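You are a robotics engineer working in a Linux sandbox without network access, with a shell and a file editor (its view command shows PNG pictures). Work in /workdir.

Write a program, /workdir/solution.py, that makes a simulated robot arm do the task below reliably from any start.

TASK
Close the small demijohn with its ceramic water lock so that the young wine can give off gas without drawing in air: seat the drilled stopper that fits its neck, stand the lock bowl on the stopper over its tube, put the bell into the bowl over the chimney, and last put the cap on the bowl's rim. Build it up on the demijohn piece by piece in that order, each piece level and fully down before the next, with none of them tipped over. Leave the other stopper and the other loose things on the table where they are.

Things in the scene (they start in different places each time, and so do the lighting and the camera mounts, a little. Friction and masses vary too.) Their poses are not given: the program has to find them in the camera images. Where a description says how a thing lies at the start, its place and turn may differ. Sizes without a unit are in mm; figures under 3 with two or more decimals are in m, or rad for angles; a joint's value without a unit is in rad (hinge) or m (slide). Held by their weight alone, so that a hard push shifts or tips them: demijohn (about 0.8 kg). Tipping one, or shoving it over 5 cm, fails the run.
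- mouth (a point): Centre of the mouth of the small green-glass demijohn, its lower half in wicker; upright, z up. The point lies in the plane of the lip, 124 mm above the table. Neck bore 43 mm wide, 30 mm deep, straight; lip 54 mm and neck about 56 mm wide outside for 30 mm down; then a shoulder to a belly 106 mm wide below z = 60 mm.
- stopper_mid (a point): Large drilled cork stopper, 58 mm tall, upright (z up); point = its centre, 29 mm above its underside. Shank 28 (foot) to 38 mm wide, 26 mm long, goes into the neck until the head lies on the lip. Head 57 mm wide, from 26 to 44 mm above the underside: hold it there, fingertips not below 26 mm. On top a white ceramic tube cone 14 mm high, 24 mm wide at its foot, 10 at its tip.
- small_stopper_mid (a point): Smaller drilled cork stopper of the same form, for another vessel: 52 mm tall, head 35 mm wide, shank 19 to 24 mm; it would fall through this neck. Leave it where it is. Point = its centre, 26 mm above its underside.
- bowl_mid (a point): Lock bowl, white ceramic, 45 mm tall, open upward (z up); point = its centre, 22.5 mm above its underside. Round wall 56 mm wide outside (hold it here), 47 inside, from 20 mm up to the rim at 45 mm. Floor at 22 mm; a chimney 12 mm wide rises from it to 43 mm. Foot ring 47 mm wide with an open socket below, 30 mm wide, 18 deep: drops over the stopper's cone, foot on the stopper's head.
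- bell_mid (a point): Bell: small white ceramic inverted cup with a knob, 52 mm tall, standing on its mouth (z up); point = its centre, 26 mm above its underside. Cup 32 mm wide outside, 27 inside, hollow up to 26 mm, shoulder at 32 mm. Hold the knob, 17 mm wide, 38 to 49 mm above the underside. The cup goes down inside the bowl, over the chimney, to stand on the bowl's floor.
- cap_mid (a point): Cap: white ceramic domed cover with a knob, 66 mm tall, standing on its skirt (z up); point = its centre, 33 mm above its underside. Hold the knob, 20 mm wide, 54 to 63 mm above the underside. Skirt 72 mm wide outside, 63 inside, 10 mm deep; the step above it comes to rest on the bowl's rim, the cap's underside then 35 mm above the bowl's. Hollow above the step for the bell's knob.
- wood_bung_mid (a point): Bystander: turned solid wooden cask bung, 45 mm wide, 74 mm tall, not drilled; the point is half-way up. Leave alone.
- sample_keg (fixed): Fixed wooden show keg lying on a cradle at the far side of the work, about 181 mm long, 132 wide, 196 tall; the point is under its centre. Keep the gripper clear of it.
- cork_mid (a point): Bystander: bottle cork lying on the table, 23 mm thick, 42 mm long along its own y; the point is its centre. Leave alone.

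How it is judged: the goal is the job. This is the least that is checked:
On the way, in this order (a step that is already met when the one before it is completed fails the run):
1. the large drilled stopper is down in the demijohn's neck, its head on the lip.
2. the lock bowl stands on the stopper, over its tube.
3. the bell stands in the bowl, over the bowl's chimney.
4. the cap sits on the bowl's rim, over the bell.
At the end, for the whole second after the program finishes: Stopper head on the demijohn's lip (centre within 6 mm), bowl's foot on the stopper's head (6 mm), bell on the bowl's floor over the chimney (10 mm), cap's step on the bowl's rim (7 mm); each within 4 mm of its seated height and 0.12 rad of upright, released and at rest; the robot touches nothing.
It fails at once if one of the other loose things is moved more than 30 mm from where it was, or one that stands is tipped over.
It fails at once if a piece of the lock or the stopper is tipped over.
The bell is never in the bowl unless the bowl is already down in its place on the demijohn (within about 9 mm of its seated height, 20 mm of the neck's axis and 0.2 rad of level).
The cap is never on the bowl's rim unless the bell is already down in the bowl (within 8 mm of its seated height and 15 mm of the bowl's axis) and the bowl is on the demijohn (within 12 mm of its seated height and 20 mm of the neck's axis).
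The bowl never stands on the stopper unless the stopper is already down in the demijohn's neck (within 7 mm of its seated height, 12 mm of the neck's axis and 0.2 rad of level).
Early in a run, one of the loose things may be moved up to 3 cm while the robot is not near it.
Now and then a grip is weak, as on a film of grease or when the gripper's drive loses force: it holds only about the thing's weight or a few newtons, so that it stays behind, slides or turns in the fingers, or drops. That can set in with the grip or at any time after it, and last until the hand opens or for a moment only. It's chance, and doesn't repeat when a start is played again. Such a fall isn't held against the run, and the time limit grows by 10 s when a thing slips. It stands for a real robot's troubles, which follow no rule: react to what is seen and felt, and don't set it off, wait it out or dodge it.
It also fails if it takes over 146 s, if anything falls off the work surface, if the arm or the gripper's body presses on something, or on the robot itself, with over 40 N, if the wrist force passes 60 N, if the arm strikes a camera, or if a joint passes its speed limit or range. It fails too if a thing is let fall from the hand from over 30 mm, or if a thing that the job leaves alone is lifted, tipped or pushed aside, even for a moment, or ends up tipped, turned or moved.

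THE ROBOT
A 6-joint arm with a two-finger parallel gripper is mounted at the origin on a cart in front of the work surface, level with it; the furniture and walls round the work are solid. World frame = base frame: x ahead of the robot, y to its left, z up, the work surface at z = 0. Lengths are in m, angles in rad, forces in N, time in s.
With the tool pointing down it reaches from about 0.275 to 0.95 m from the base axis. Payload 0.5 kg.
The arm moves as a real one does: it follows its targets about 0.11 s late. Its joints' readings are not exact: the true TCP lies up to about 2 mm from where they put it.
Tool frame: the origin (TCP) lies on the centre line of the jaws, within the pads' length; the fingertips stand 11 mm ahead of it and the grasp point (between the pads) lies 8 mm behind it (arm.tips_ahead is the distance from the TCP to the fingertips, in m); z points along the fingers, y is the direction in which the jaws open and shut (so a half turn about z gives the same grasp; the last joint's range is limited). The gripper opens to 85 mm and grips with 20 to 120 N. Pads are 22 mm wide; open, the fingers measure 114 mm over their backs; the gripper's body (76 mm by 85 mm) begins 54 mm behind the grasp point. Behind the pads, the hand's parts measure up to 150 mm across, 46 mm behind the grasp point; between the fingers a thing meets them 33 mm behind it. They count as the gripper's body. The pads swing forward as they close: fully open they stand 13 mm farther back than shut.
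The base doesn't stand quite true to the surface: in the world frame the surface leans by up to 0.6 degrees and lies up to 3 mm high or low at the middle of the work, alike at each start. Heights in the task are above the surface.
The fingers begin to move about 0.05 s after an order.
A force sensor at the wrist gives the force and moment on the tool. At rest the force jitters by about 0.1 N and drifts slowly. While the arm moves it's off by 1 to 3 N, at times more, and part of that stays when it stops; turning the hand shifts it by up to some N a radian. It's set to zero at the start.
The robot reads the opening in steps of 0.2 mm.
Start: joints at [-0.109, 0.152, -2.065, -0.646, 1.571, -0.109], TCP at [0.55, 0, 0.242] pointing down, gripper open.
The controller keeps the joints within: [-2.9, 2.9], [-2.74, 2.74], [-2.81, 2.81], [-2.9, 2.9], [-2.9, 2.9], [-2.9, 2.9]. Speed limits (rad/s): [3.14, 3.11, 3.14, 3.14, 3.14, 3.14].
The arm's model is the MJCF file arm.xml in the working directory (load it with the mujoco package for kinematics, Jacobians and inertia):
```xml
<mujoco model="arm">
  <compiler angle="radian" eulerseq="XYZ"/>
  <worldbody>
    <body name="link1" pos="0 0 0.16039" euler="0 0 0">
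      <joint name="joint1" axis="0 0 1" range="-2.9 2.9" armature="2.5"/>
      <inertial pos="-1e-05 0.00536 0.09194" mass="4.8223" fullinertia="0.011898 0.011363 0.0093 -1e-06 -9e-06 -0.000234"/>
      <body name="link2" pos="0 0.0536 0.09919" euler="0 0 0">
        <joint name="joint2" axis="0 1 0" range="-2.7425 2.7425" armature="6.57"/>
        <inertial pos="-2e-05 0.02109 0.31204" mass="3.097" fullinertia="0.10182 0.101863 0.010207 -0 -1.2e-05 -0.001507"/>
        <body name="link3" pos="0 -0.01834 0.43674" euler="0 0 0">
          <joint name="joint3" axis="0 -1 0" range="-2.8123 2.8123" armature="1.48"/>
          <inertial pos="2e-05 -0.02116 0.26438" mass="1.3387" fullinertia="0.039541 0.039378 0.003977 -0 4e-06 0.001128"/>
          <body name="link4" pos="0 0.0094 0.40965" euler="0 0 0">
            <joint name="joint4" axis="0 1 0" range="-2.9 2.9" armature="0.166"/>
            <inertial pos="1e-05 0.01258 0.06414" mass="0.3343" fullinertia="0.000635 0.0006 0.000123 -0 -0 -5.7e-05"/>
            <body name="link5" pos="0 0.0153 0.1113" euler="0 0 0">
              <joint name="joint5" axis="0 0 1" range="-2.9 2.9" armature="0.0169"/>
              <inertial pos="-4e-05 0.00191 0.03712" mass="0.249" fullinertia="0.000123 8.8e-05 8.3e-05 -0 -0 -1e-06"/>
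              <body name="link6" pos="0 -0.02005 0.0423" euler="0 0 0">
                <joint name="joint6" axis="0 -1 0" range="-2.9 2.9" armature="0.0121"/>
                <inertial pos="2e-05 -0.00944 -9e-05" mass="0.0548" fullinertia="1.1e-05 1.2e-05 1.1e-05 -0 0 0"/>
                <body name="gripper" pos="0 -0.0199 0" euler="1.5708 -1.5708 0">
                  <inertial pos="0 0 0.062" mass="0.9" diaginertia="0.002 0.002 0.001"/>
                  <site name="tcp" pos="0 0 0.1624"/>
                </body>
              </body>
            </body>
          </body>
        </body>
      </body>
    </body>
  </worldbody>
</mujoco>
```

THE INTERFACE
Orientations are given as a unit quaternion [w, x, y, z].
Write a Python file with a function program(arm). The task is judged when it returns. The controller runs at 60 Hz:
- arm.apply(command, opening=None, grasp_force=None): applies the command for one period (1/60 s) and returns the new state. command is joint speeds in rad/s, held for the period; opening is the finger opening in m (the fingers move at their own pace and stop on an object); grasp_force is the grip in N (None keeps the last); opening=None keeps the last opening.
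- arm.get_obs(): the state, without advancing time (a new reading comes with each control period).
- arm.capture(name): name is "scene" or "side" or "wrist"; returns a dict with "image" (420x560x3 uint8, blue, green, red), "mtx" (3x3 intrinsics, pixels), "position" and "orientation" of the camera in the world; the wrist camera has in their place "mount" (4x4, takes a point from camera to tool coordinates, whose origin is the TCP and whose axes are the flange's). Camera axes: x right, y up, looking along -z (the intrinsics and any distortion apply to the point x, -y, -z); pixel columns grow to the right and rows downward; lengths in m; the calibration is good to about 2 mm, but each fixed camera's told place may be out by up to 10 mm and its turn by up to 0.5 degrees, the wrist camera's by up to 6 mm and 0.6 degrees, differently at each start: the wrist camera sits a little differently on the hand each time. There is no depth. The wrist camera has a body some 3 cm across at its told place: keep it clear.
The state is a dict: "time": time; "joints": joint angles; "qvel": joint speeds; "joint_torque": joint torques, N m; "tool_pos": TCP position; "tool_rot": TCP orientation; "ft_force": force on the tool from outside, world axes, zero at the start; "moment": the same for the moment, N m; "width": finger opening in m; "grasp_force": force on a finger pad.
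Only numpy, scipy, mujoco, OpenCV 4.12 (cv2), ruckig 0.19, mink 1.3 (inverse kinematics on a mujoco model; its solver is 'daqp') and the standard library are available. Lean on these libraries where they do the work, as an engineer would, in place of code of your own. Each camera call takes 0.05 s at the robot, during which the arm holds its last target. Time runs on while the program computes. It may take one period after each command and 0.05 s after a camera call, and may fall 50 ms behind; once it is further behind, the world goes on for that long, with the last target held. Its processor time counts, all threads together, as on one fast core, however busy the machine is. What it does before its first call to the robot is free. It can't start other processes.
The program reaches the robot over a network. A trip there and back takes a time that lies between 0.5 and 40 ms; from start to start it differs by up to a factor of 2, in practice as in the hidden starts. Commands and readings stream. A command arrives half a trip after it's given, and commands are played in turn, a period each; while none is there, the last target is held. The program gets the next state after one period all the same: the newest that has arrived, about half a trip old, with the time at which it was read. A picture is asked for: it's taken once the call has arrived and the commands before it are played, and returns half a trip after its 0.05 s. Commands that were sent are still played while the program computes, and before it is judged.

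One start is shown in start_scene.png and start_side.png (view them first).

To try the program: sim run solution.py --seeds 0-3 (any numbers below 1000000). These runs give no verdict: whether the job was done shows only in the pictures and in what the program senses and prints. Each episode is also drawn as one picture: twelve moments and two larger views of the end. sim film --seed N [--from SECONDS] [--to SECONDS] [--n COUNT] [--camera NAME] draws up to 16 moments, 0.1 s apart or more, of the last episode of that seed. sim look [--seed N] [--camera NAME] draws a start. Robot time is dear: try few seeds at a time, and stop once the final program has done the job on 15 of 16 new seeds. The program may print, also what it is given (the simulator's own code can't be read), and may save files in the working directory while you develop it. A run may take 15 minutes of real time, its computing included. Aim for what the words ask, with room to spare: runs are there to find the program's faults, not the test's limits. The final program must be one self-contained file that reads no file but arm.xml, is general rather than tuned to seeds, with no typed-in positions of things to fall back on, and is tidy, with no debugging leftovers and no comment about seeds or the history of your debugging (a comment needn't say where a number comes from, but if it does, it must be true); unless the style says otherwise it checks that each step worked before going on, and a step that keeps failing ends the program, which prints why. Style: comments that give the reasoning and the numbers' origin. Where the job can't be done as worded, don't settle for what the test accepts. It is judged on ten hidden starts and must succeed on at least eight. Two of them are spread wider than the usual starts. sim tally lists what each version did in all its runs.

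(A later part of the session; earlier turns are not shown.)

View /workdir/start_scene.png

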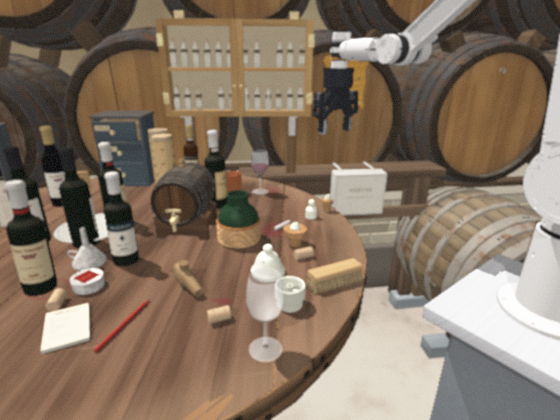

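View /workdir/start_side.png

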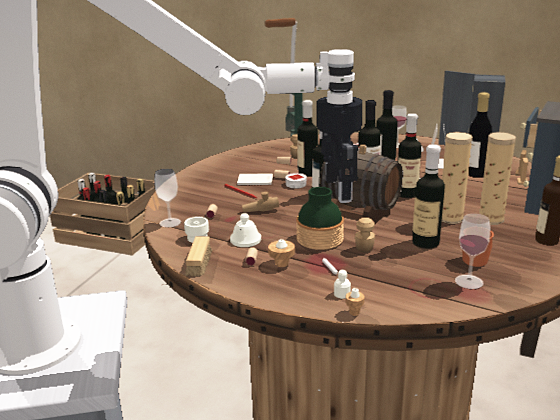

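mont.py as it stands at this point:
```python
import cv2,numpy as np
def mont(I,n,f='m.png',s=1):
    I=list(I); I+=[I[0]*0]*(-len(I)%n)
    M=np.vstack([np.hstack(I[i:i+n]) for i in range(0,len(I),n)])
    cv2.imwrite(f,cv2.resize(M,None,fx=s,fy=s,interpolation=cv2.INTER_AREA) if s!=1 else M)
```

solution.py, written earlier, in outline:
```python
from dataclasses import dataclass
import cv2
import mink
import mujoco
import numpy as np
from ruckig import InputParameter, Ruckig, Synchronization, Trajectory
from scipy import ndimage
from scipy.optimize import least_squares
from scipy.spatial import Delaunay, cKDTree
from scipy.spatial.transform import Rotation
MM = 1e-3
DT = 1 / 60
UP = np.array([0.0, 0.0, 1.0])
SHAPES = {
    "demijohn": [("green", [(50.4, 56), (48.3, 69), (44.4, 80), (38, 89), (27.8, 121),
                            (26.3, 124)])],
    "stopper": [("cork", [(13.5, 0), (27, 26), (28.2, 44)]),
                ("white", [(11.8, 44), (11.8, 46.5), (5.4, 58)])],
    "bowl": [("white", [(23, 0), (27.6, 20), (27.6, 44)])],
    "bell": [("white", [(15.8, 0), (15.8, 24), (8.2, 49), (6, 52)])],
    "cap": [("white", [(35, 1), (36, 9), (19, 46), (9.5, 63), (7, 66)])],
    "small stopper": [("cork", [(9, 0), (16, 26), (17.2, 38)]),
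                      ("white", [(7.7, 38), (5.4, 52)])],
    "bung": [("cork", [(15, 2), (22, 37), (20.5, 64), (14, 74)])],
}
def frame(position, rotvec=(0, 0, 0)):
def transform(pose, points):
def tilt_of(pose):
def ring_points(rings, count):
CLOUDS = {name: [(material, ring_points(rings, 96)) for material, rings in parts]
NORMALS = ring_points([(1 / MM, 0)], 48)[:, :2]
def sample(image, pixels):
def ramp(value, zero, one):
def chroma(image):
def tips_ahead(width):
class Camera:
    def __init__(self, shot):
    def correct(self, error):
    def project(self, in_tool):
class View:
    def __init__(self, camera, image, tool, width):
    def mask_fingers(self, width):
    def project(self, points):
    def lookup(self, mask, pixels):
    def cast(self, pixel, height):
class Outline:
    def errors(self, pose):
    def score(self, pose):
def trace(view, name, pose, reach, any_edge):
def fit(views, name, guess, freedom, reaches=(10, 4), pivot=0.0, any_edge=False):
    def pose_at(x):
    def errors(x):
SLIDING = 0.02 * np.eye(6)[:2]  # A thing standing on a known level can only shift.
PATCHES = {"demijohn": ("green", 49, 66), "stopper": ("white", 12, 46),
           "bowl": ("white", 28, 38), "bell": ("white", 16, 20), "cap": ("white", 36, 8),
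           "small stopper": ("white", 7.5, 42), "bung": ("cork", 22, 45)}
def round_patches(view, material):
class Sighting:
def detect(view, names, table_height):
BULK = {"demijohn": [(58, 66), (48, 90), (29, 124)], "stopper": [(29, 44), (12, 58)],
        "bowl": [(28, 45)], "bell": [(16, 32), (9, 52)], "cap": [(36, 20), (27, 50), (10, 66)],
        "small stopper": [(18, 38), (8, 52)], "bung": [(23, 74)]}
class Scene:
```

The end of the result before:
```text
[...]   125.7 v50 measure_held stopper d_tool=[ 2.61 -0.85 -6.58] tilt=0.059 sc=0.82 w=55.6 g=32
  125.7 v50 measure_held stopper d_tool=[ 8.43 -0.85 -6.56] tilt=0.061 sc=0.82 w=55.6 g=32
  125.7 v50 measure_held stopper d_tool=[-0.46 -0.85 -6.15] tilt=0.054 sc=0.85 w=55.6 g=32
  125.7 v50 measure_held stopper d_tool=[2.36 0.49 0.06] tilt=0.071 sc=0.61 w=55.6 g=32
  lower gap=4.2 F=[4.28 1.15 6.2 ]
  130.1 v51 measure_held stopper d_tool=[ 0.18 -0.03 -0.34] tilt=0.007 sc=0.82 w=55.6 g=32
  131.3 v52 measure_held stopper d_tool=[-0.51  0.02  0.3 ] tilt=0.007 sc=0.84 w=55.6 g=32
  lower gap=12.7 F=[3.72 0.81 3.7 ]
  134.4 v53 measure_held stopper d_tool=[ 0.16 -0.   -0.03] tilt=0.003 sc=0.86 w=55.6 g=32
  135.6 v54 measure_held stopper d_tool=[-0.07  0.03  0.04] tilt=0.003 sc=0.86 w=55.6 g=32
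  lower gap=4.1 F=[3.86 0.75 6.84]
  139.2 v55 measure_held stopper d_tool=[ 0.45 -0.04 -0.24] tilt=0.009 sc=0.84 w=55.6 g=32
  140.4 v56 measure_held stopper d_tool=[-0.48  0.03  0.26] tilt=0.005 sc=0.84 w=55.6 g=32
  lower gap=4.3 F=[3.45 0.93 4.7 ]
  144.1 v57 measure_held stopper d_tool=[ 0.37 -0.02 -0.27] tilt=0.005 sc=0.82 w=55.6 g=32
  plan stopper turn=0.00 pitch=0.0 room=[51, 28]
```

```bash
cd /workdir; cat > z.py <<'E'
import sys,pickle;from solution import *;from mont import *
I=[]
for a in sys.argv[1:]:
    r,i=a.split(':');i=int(i)
    d=pickle.load(open(f'data/r_{r}.pkl','rb'));cam=Camera.__new__(Camera);cam.__dict__=d['cam']
    im,t,w,tm=d['V'][i];v=View(cam,im,t,w);o=[o for o in d['O'] if o[0]==i][0]
    P=v.project(transform(o[3],CLOUDS[o[1]][0][1]));c=(P.max(0)+P.min(0))/2;s=600/(np.ptp(P,axis=0).max()*1.25+20)
    z=cv2.warpAffine(im,np.c_[np.eye(2)*s,300-c*s],(600,600),flags=cv2.INTER_CUBIC);f=lambda p:np.round((p-c)*s+300).astype('i4')
    for p in f(o[4]): cv2.circle(z,tuple(p.tolist()),2,(255,0,255),-1)
    for m,cl in CLOUDS[o[1]]: cv2.polylines(z,[cv2.convexHull(f(v.project(transform(o[3],cl))))],True,(0,255,0))
    cv2.putText(z,f'{a} {o[2]} {o[5]:.2f}',(5,20),0,.7,(0,255,255),2);I.append(z)
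mont(I,3)
E
python z.py 53707:13 53707:14 27126:13 27126:15 27126:12 42685:23 53707:29 42685:25 43629:25
```

View /workdir/m.png

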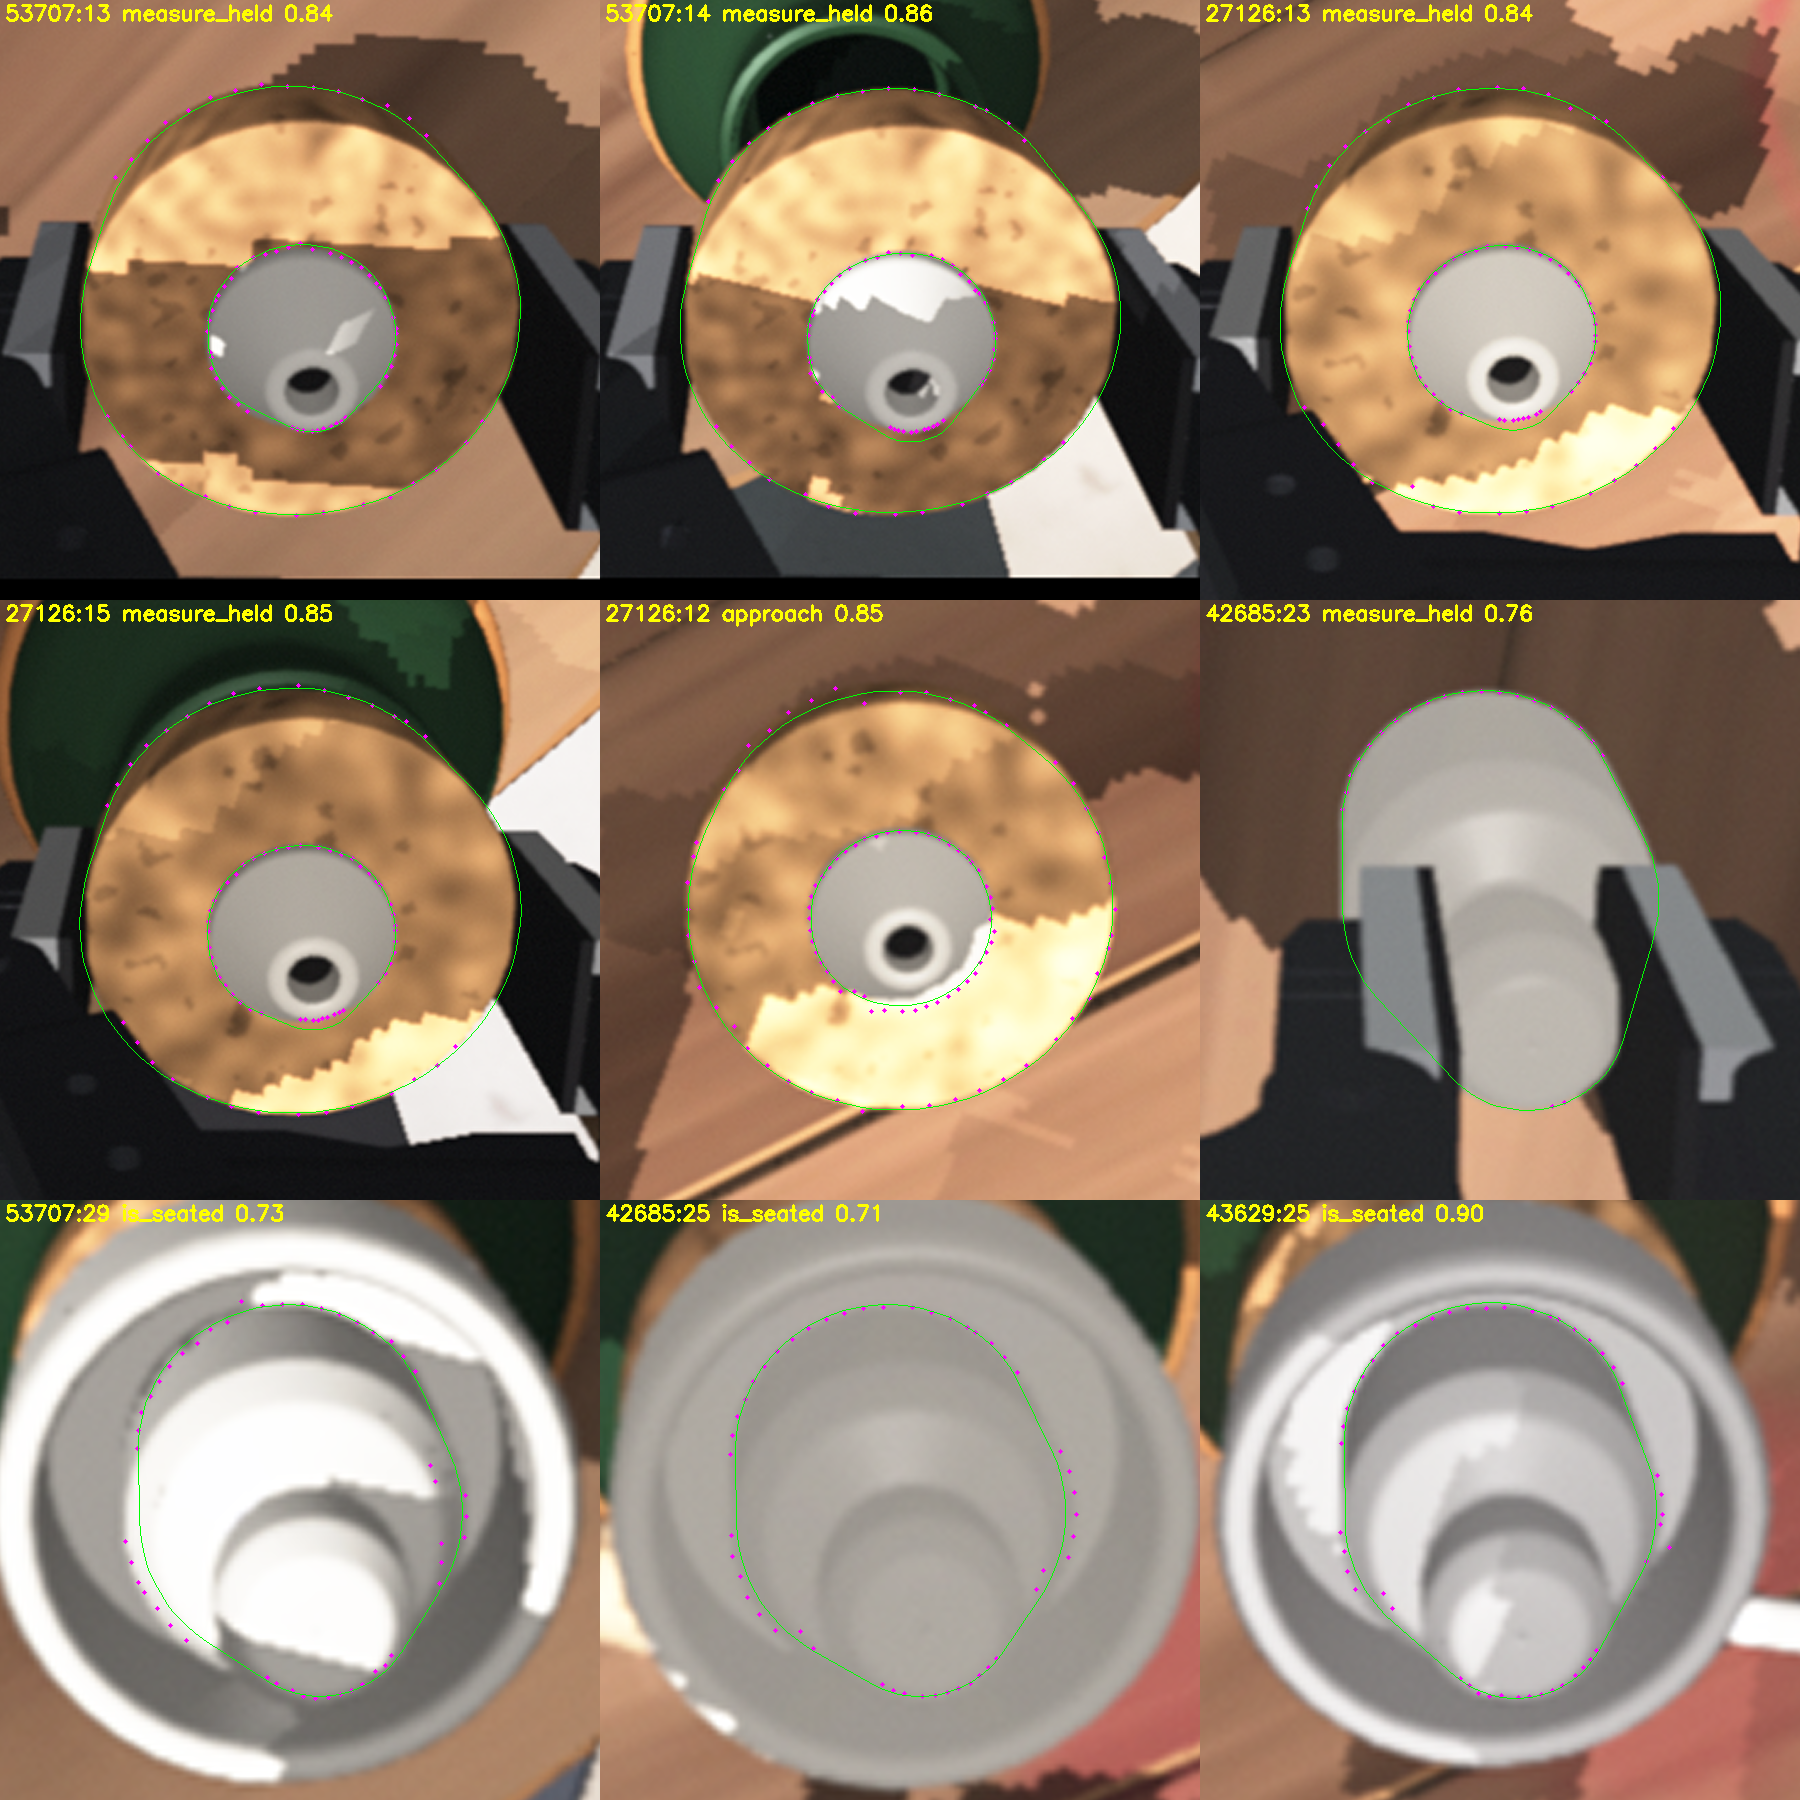

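```bash
cd /workdir; cat > t4.py <<'E'
from solution import *
import pickle,sys
np.set_printoptions(precision=2,suppress=True,linewidth=160)
SHAPES['stopper']=[("cork", [(13.8, 0), (26, 26), (28.2, 43.5)]),("white", [(12, 44), (5.2, 58)])]
SHAPES['bell']=[("white", [(16, 0), (16, 25),(14,29), (8.5, 49), (6, 52)])]
def rebuild():
    for name,parts in SHAPES.items(): CLOUDS[name]=[(m,ring_points(r,96)) for m,r in parts]
rebuild()
D=[pickle.load(open(f'data/r_{r}.pkl','rb')) for r in (86058,53707,42685,43629,27126)]
names=list(SHAPES);cams=[];Vs=[];X=[];H=[]
for d in D:
    cam=Camera.__new__(Camera);cam.__dict__=d['cam'];cams.append(cam);V=[View(cam,*v[:3]) for v in d['V'][:(14 if len(d['V'])>50 else 40)]];Vs.append(V)
    sc=Scene(cam);sc.calibrate(sc.identify([s for v in V[:11] for s in detect(v,SHAPES,sc.table_height)]))
    e=np.linalg.inv(cam.told_mount)@cam.mount
    X.append(np.r_[e[:3,3],cv2.Rodrigues(e[:3,:3])[0].ravel(),cam.focal/cam.matrix[0,0]-1,0,sc.table_height(np.array([.52,.23])),sc.plane[1:],np.ravel([sc.places[n][:2] for n in names])])
    h={}
    for o in d['O']:
        if o[2]=='measure_held' and o[1] not in h: h[o[1]]=o[0]
    H.append(h)
X=np.array(X)
def pose(x,j):
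    xy=x[11+2*j:13+2*j]; return frame([*xy,x[8]+x[9:11]@(xy-[.52,.23])],[x[10],-x[9],0])
R0=np.array([r for n in names for m,rr in SHAPES[n] for r in rr],float); Rr=R0.copy()
off=np.cumsum([0]+[sum(len(r) for m,r in SHAPES[n]) for n in names])
sig=np.r_[[.004]*3,[.007]*3,float(sys.argv[1]),.02,.002,.007,.007]
for it in range(3):
    obs=[]
    for k,V in enumerate(Vs):
        cams[k].correct(X[k,:7]);L=D[k]['L']
        for vi,v in enumerate(V):
            for j,n in enumerate(names):
                hv=H[k].get(n,13 if n=='demijohn' else 99)
                if vi>hv or (k==1 and n=='bell' and vi==hv): continue
                sh=np.eye(4)
                if vi==hv and n!='demijohn':
                    t=D[k]['V'][vi][3];l=L[(L[:,0]>t-1.6)&(L[:,13]>20)][3]
                    dd=v.tool[:3,3]-l[6:9];y=v.tool[:3,1];dd-=y*(y@(pose(X[k],j)[:3,3]+.04*UP+dd-v.tool[:3,3]));sh=frame(dd)
                g=sh@pose(X[k],j)
                if not v.lookup(v.clear,v.project(g[None,:3,3]+.02*UP))[0]: continue
                p,sc,(o,)=fit([v],n,g,.01*np.eye(6)[:2])
                if sc>.55 and np.linalg.norm((p-g)[:2,3])<.003:
                    cl=np.vstack([c for m,c in CLOUDS[n]]); ring=cKDTree(cl).query(o.points)[1]//96+off[j]
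                    obs.append((k,j,o,ring,o.points[:,:2]/np.linalg.norm(o.points[:,:2],axis=1)[:,None],sh))
    def res(z):
        x=z[:X.size].reshape(X.shape); r=z[X.size:].reshape(-1,2)
        for k in range(len(D)): cams[k].correct(x[k,:7])
        PP=[[pose(xx,j) for j in range(7)] for xx in x];out=[]
        for k,j,o,ring,u,sh in obs:
            o.points=np.c_[u*r[ring,:1],r[ring,1]]*MM; out.append(o.errors(sh@PP[k][j]))
        return np.concatenate(out+[(x[:,:11]/sig).ravel()*.5]+[((r-R0)/[2,1]).ravel()]*6)
    s=least_squares(res,np.r_[X.ravel(),Rr.ravel()],loss='soft_l1',f_scale=.5,x_scale='jac',max_nfev=10)
    X=s.x[:X.size].reshape(X.shape);Rr=s.x[X.size:].reshape(-1,2); print(len(obs),np.median(abs(s.fun)),s.cost)
    i=0
    for n in names:
        for m,rr in SHAPES[n]:
            rr[:]=[tuple(a) for a in Rr[i:i+len(rr)].round(1).tolist()]; i+=len(rr)
    rebuild()
print(X[:,:11]*1e3)
for n in names: print(n,SHAPES[n])
for k,j,o,_,_,sh in obs:
    if sh[2,3]:
        g=sh@pose(X[k],j);p,sc,_=fit([o.view],names[j],g,SLIDING);print(k,names[j],o.view.tool[:3,:3].T@(p-g)[:3,3]*1e3,round(sc,2))
E
export OMP_NUM_THREADS=1; python t4.py .01 > a.txt & python t4.py .000005 > b.txt; wait; cat a.txt b.txt
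```

```text
297 0.28051611665255033 1994.0340466831076
297 0.28358506218486 1935.477965908315
297 0.28391786082588055 1926.0640199099466
[[ 3.62 -1.53  0.03  4.99  0.19  0.89  1.95 -0.    0.08 -0.94 -1.59]
 [-0.92 -2.77 -2.67  2.93 -4.23 -7.38 -0.09 -0.    0.99 -4.27 -2.88]
 [-1.31  0.96  1.34  5.6   3.68 -0.45  3.72 -0.    0.39 -0.85 -2.42]
 [-0.27  3.69 -5.94  5.87 -0.53  3.6   4.4  -0.    0.48 -2.3  -2.61]
 [-2.06  6.53 -3.3   4.28 -0.29 -6.08  4.56  0.    1.19 -0.78 -2.64]]
demijohn [('green', [(50.4, 55.6), (48.4, 69.0), (44.4, 80.0), (38.0, 89.0), (27.6, 121.0), (26.5, 123.7)])]
stopper [('cork', [(13.3, 0.2), (26.5, 24.5), (28.1, 44.0)]), ('white', [(12.0, 46.7), (5.5, 57.8)])]
bowl [('white', [(23.2, 1.2), (27.5, 20.0), (27.4, 44.3)])]
bell [('white', [(15.7, -0.1), (15.8, 24.4), (14.0, 29.0), (8.1, 48.9), (6.6, 52.0)])]
cap [('white', [(35.0, 1.6), (36.1, 8.7), (18.7, 45.9), (9.5, 63.0), (7.4, 66.1)])]
small stopper [('cork', [(8.4, -0.0), (14.6, 26.0), (17.1, 38.1)]), ('white', [(7.8, 38.6), (5.8, 52.1)])]
bung [('cork', [(14.6, 1.9), (22.0, 36.5), (20.6, 63.8), (13.2, 73.9)])]
0 stopper [ 0.09  0.37 -0.02] 0.81
0 bowl [-0.44  0.14  0.11] 1.0
0 bell [ 0.07  0.35 -0.01] 0.73
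0 cap [ 0.5   0.24 -0.06] 1.0
1 stopper [0.28 0.38 0.  ] 0.89
1 bowl [ 0.1   0.49 -0.02] 1.0
1 cap [-0.03  0.05  0.  ] 1.0
2 bowl [0.23 0.2  0.  ] 0.97
2 bell [-0.29  0.22 -0.  ] 0.73
2 cap [0.28 0.28 0.  ] 0.97
3 stopper [ 0.24  0.35 -0.03] 0.89
3 bowl [0.15 0.43 0.  ] 0.94
3 bell [ 0.02  0.42 -0.  ] 0.73
3 cap [-0.03  0.58 -0.  ] 1.0
4 stopper [0.21 0.32 0.  ] 0.8
297 0.2994878707729851 2252.8587329228258
297 0.2965456634508371 2132.8553491515604
296 0.2963487920174314 2102.431580912603
[[ 3.62 -2.62  1.07  2.62  0.18  0.53  0.   -0.   -0.18 -1.54 -2.23]
 [-1.15 -4.   -1.82  0.52 -3.78 -7.6   0.    0.    0.3  -5.82 -3.78]
 [-1.19  0.32  2.94  3.95  3.33 -0.4  -0.   -0.    0.67 -2.43 -5.66]
 [-0.33  3.22 -4.13  4.68 -0.5   3.43  0.    0.    0.7  -5.4  -3.32]
 [-1.61  4.62 -1.98 -0.42 -1.47 -6.8   0.08  0.    1.5  -5.38 -0.01]]
demijohn [('green', [(50.4, 55.8), (48.3, 68.8), (44.3, 79.9), (38.0, 89.0), (27.6, 120.9), (26.3, 123.8)])]
stopper [('cork', [(13.5, 0.1), (26.3, 23.5), (28.2, 43.1)]), ('white', [(12.0, 45.9), (5.2, 57.2)])]
bowl [('white', [(23.0, 0.5), (27.5, 19.7), (27.4, 43.7)])]
bell [('white', [(15.8, -0.2), (15.7, 24.0), (14.0, 29.0), (7.9, 48.9), (6.2, 52.0)])]
cap [('white', [(35.1, 1.8), (36.0, 8.7), (18.7, 45.8), (9.3, 62.9), (7.2, 66.0)])]
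small stopper [('cork', [(8.6, 0.0), (14.9, 26.3), (17.1, 37.8)]), ('white', [(7.8, 38.3), (5.7, 51.9)])]
bung [('cork', [(14.7, 1.8), (22.0, 36.7), (20.5, 63.8), (13.4, 73.9)])]
0 stopper [ 0.22  0.42 -0.05] 0.79
0 bowl [-0.28  0.15  0.07] 1.0
0 bell [ 0.41  0.34 -0.05] 0.73
0 cap [ 0.99  0.22 -0.12] 1.0
1 stopper [0.43 0.33 0.  ] 0.8
1 bowl [ 0.34  0.33 -0.08] 1.0
1 cap [ 0.26 -0.08 -0.03] 1.0
2 bowl [0.55 0.23 0.  ] 1.0
2 bell [-0.03  0.22 -0.  ] 0.73
2 cap [0.57 0.27 0.  ] 1.0
3 stopper [ 0.7   0.1  -0.08] 0.95
3 bowl [0.51 0.27 0.  ] 0.91
3 bell [ 0.25  0.26 -0.03] 0.76
3 cap [ 0.05  0.5  -0.  ] 1.0
4 stopper [0.59 0.6  0.  ] 0.8
```

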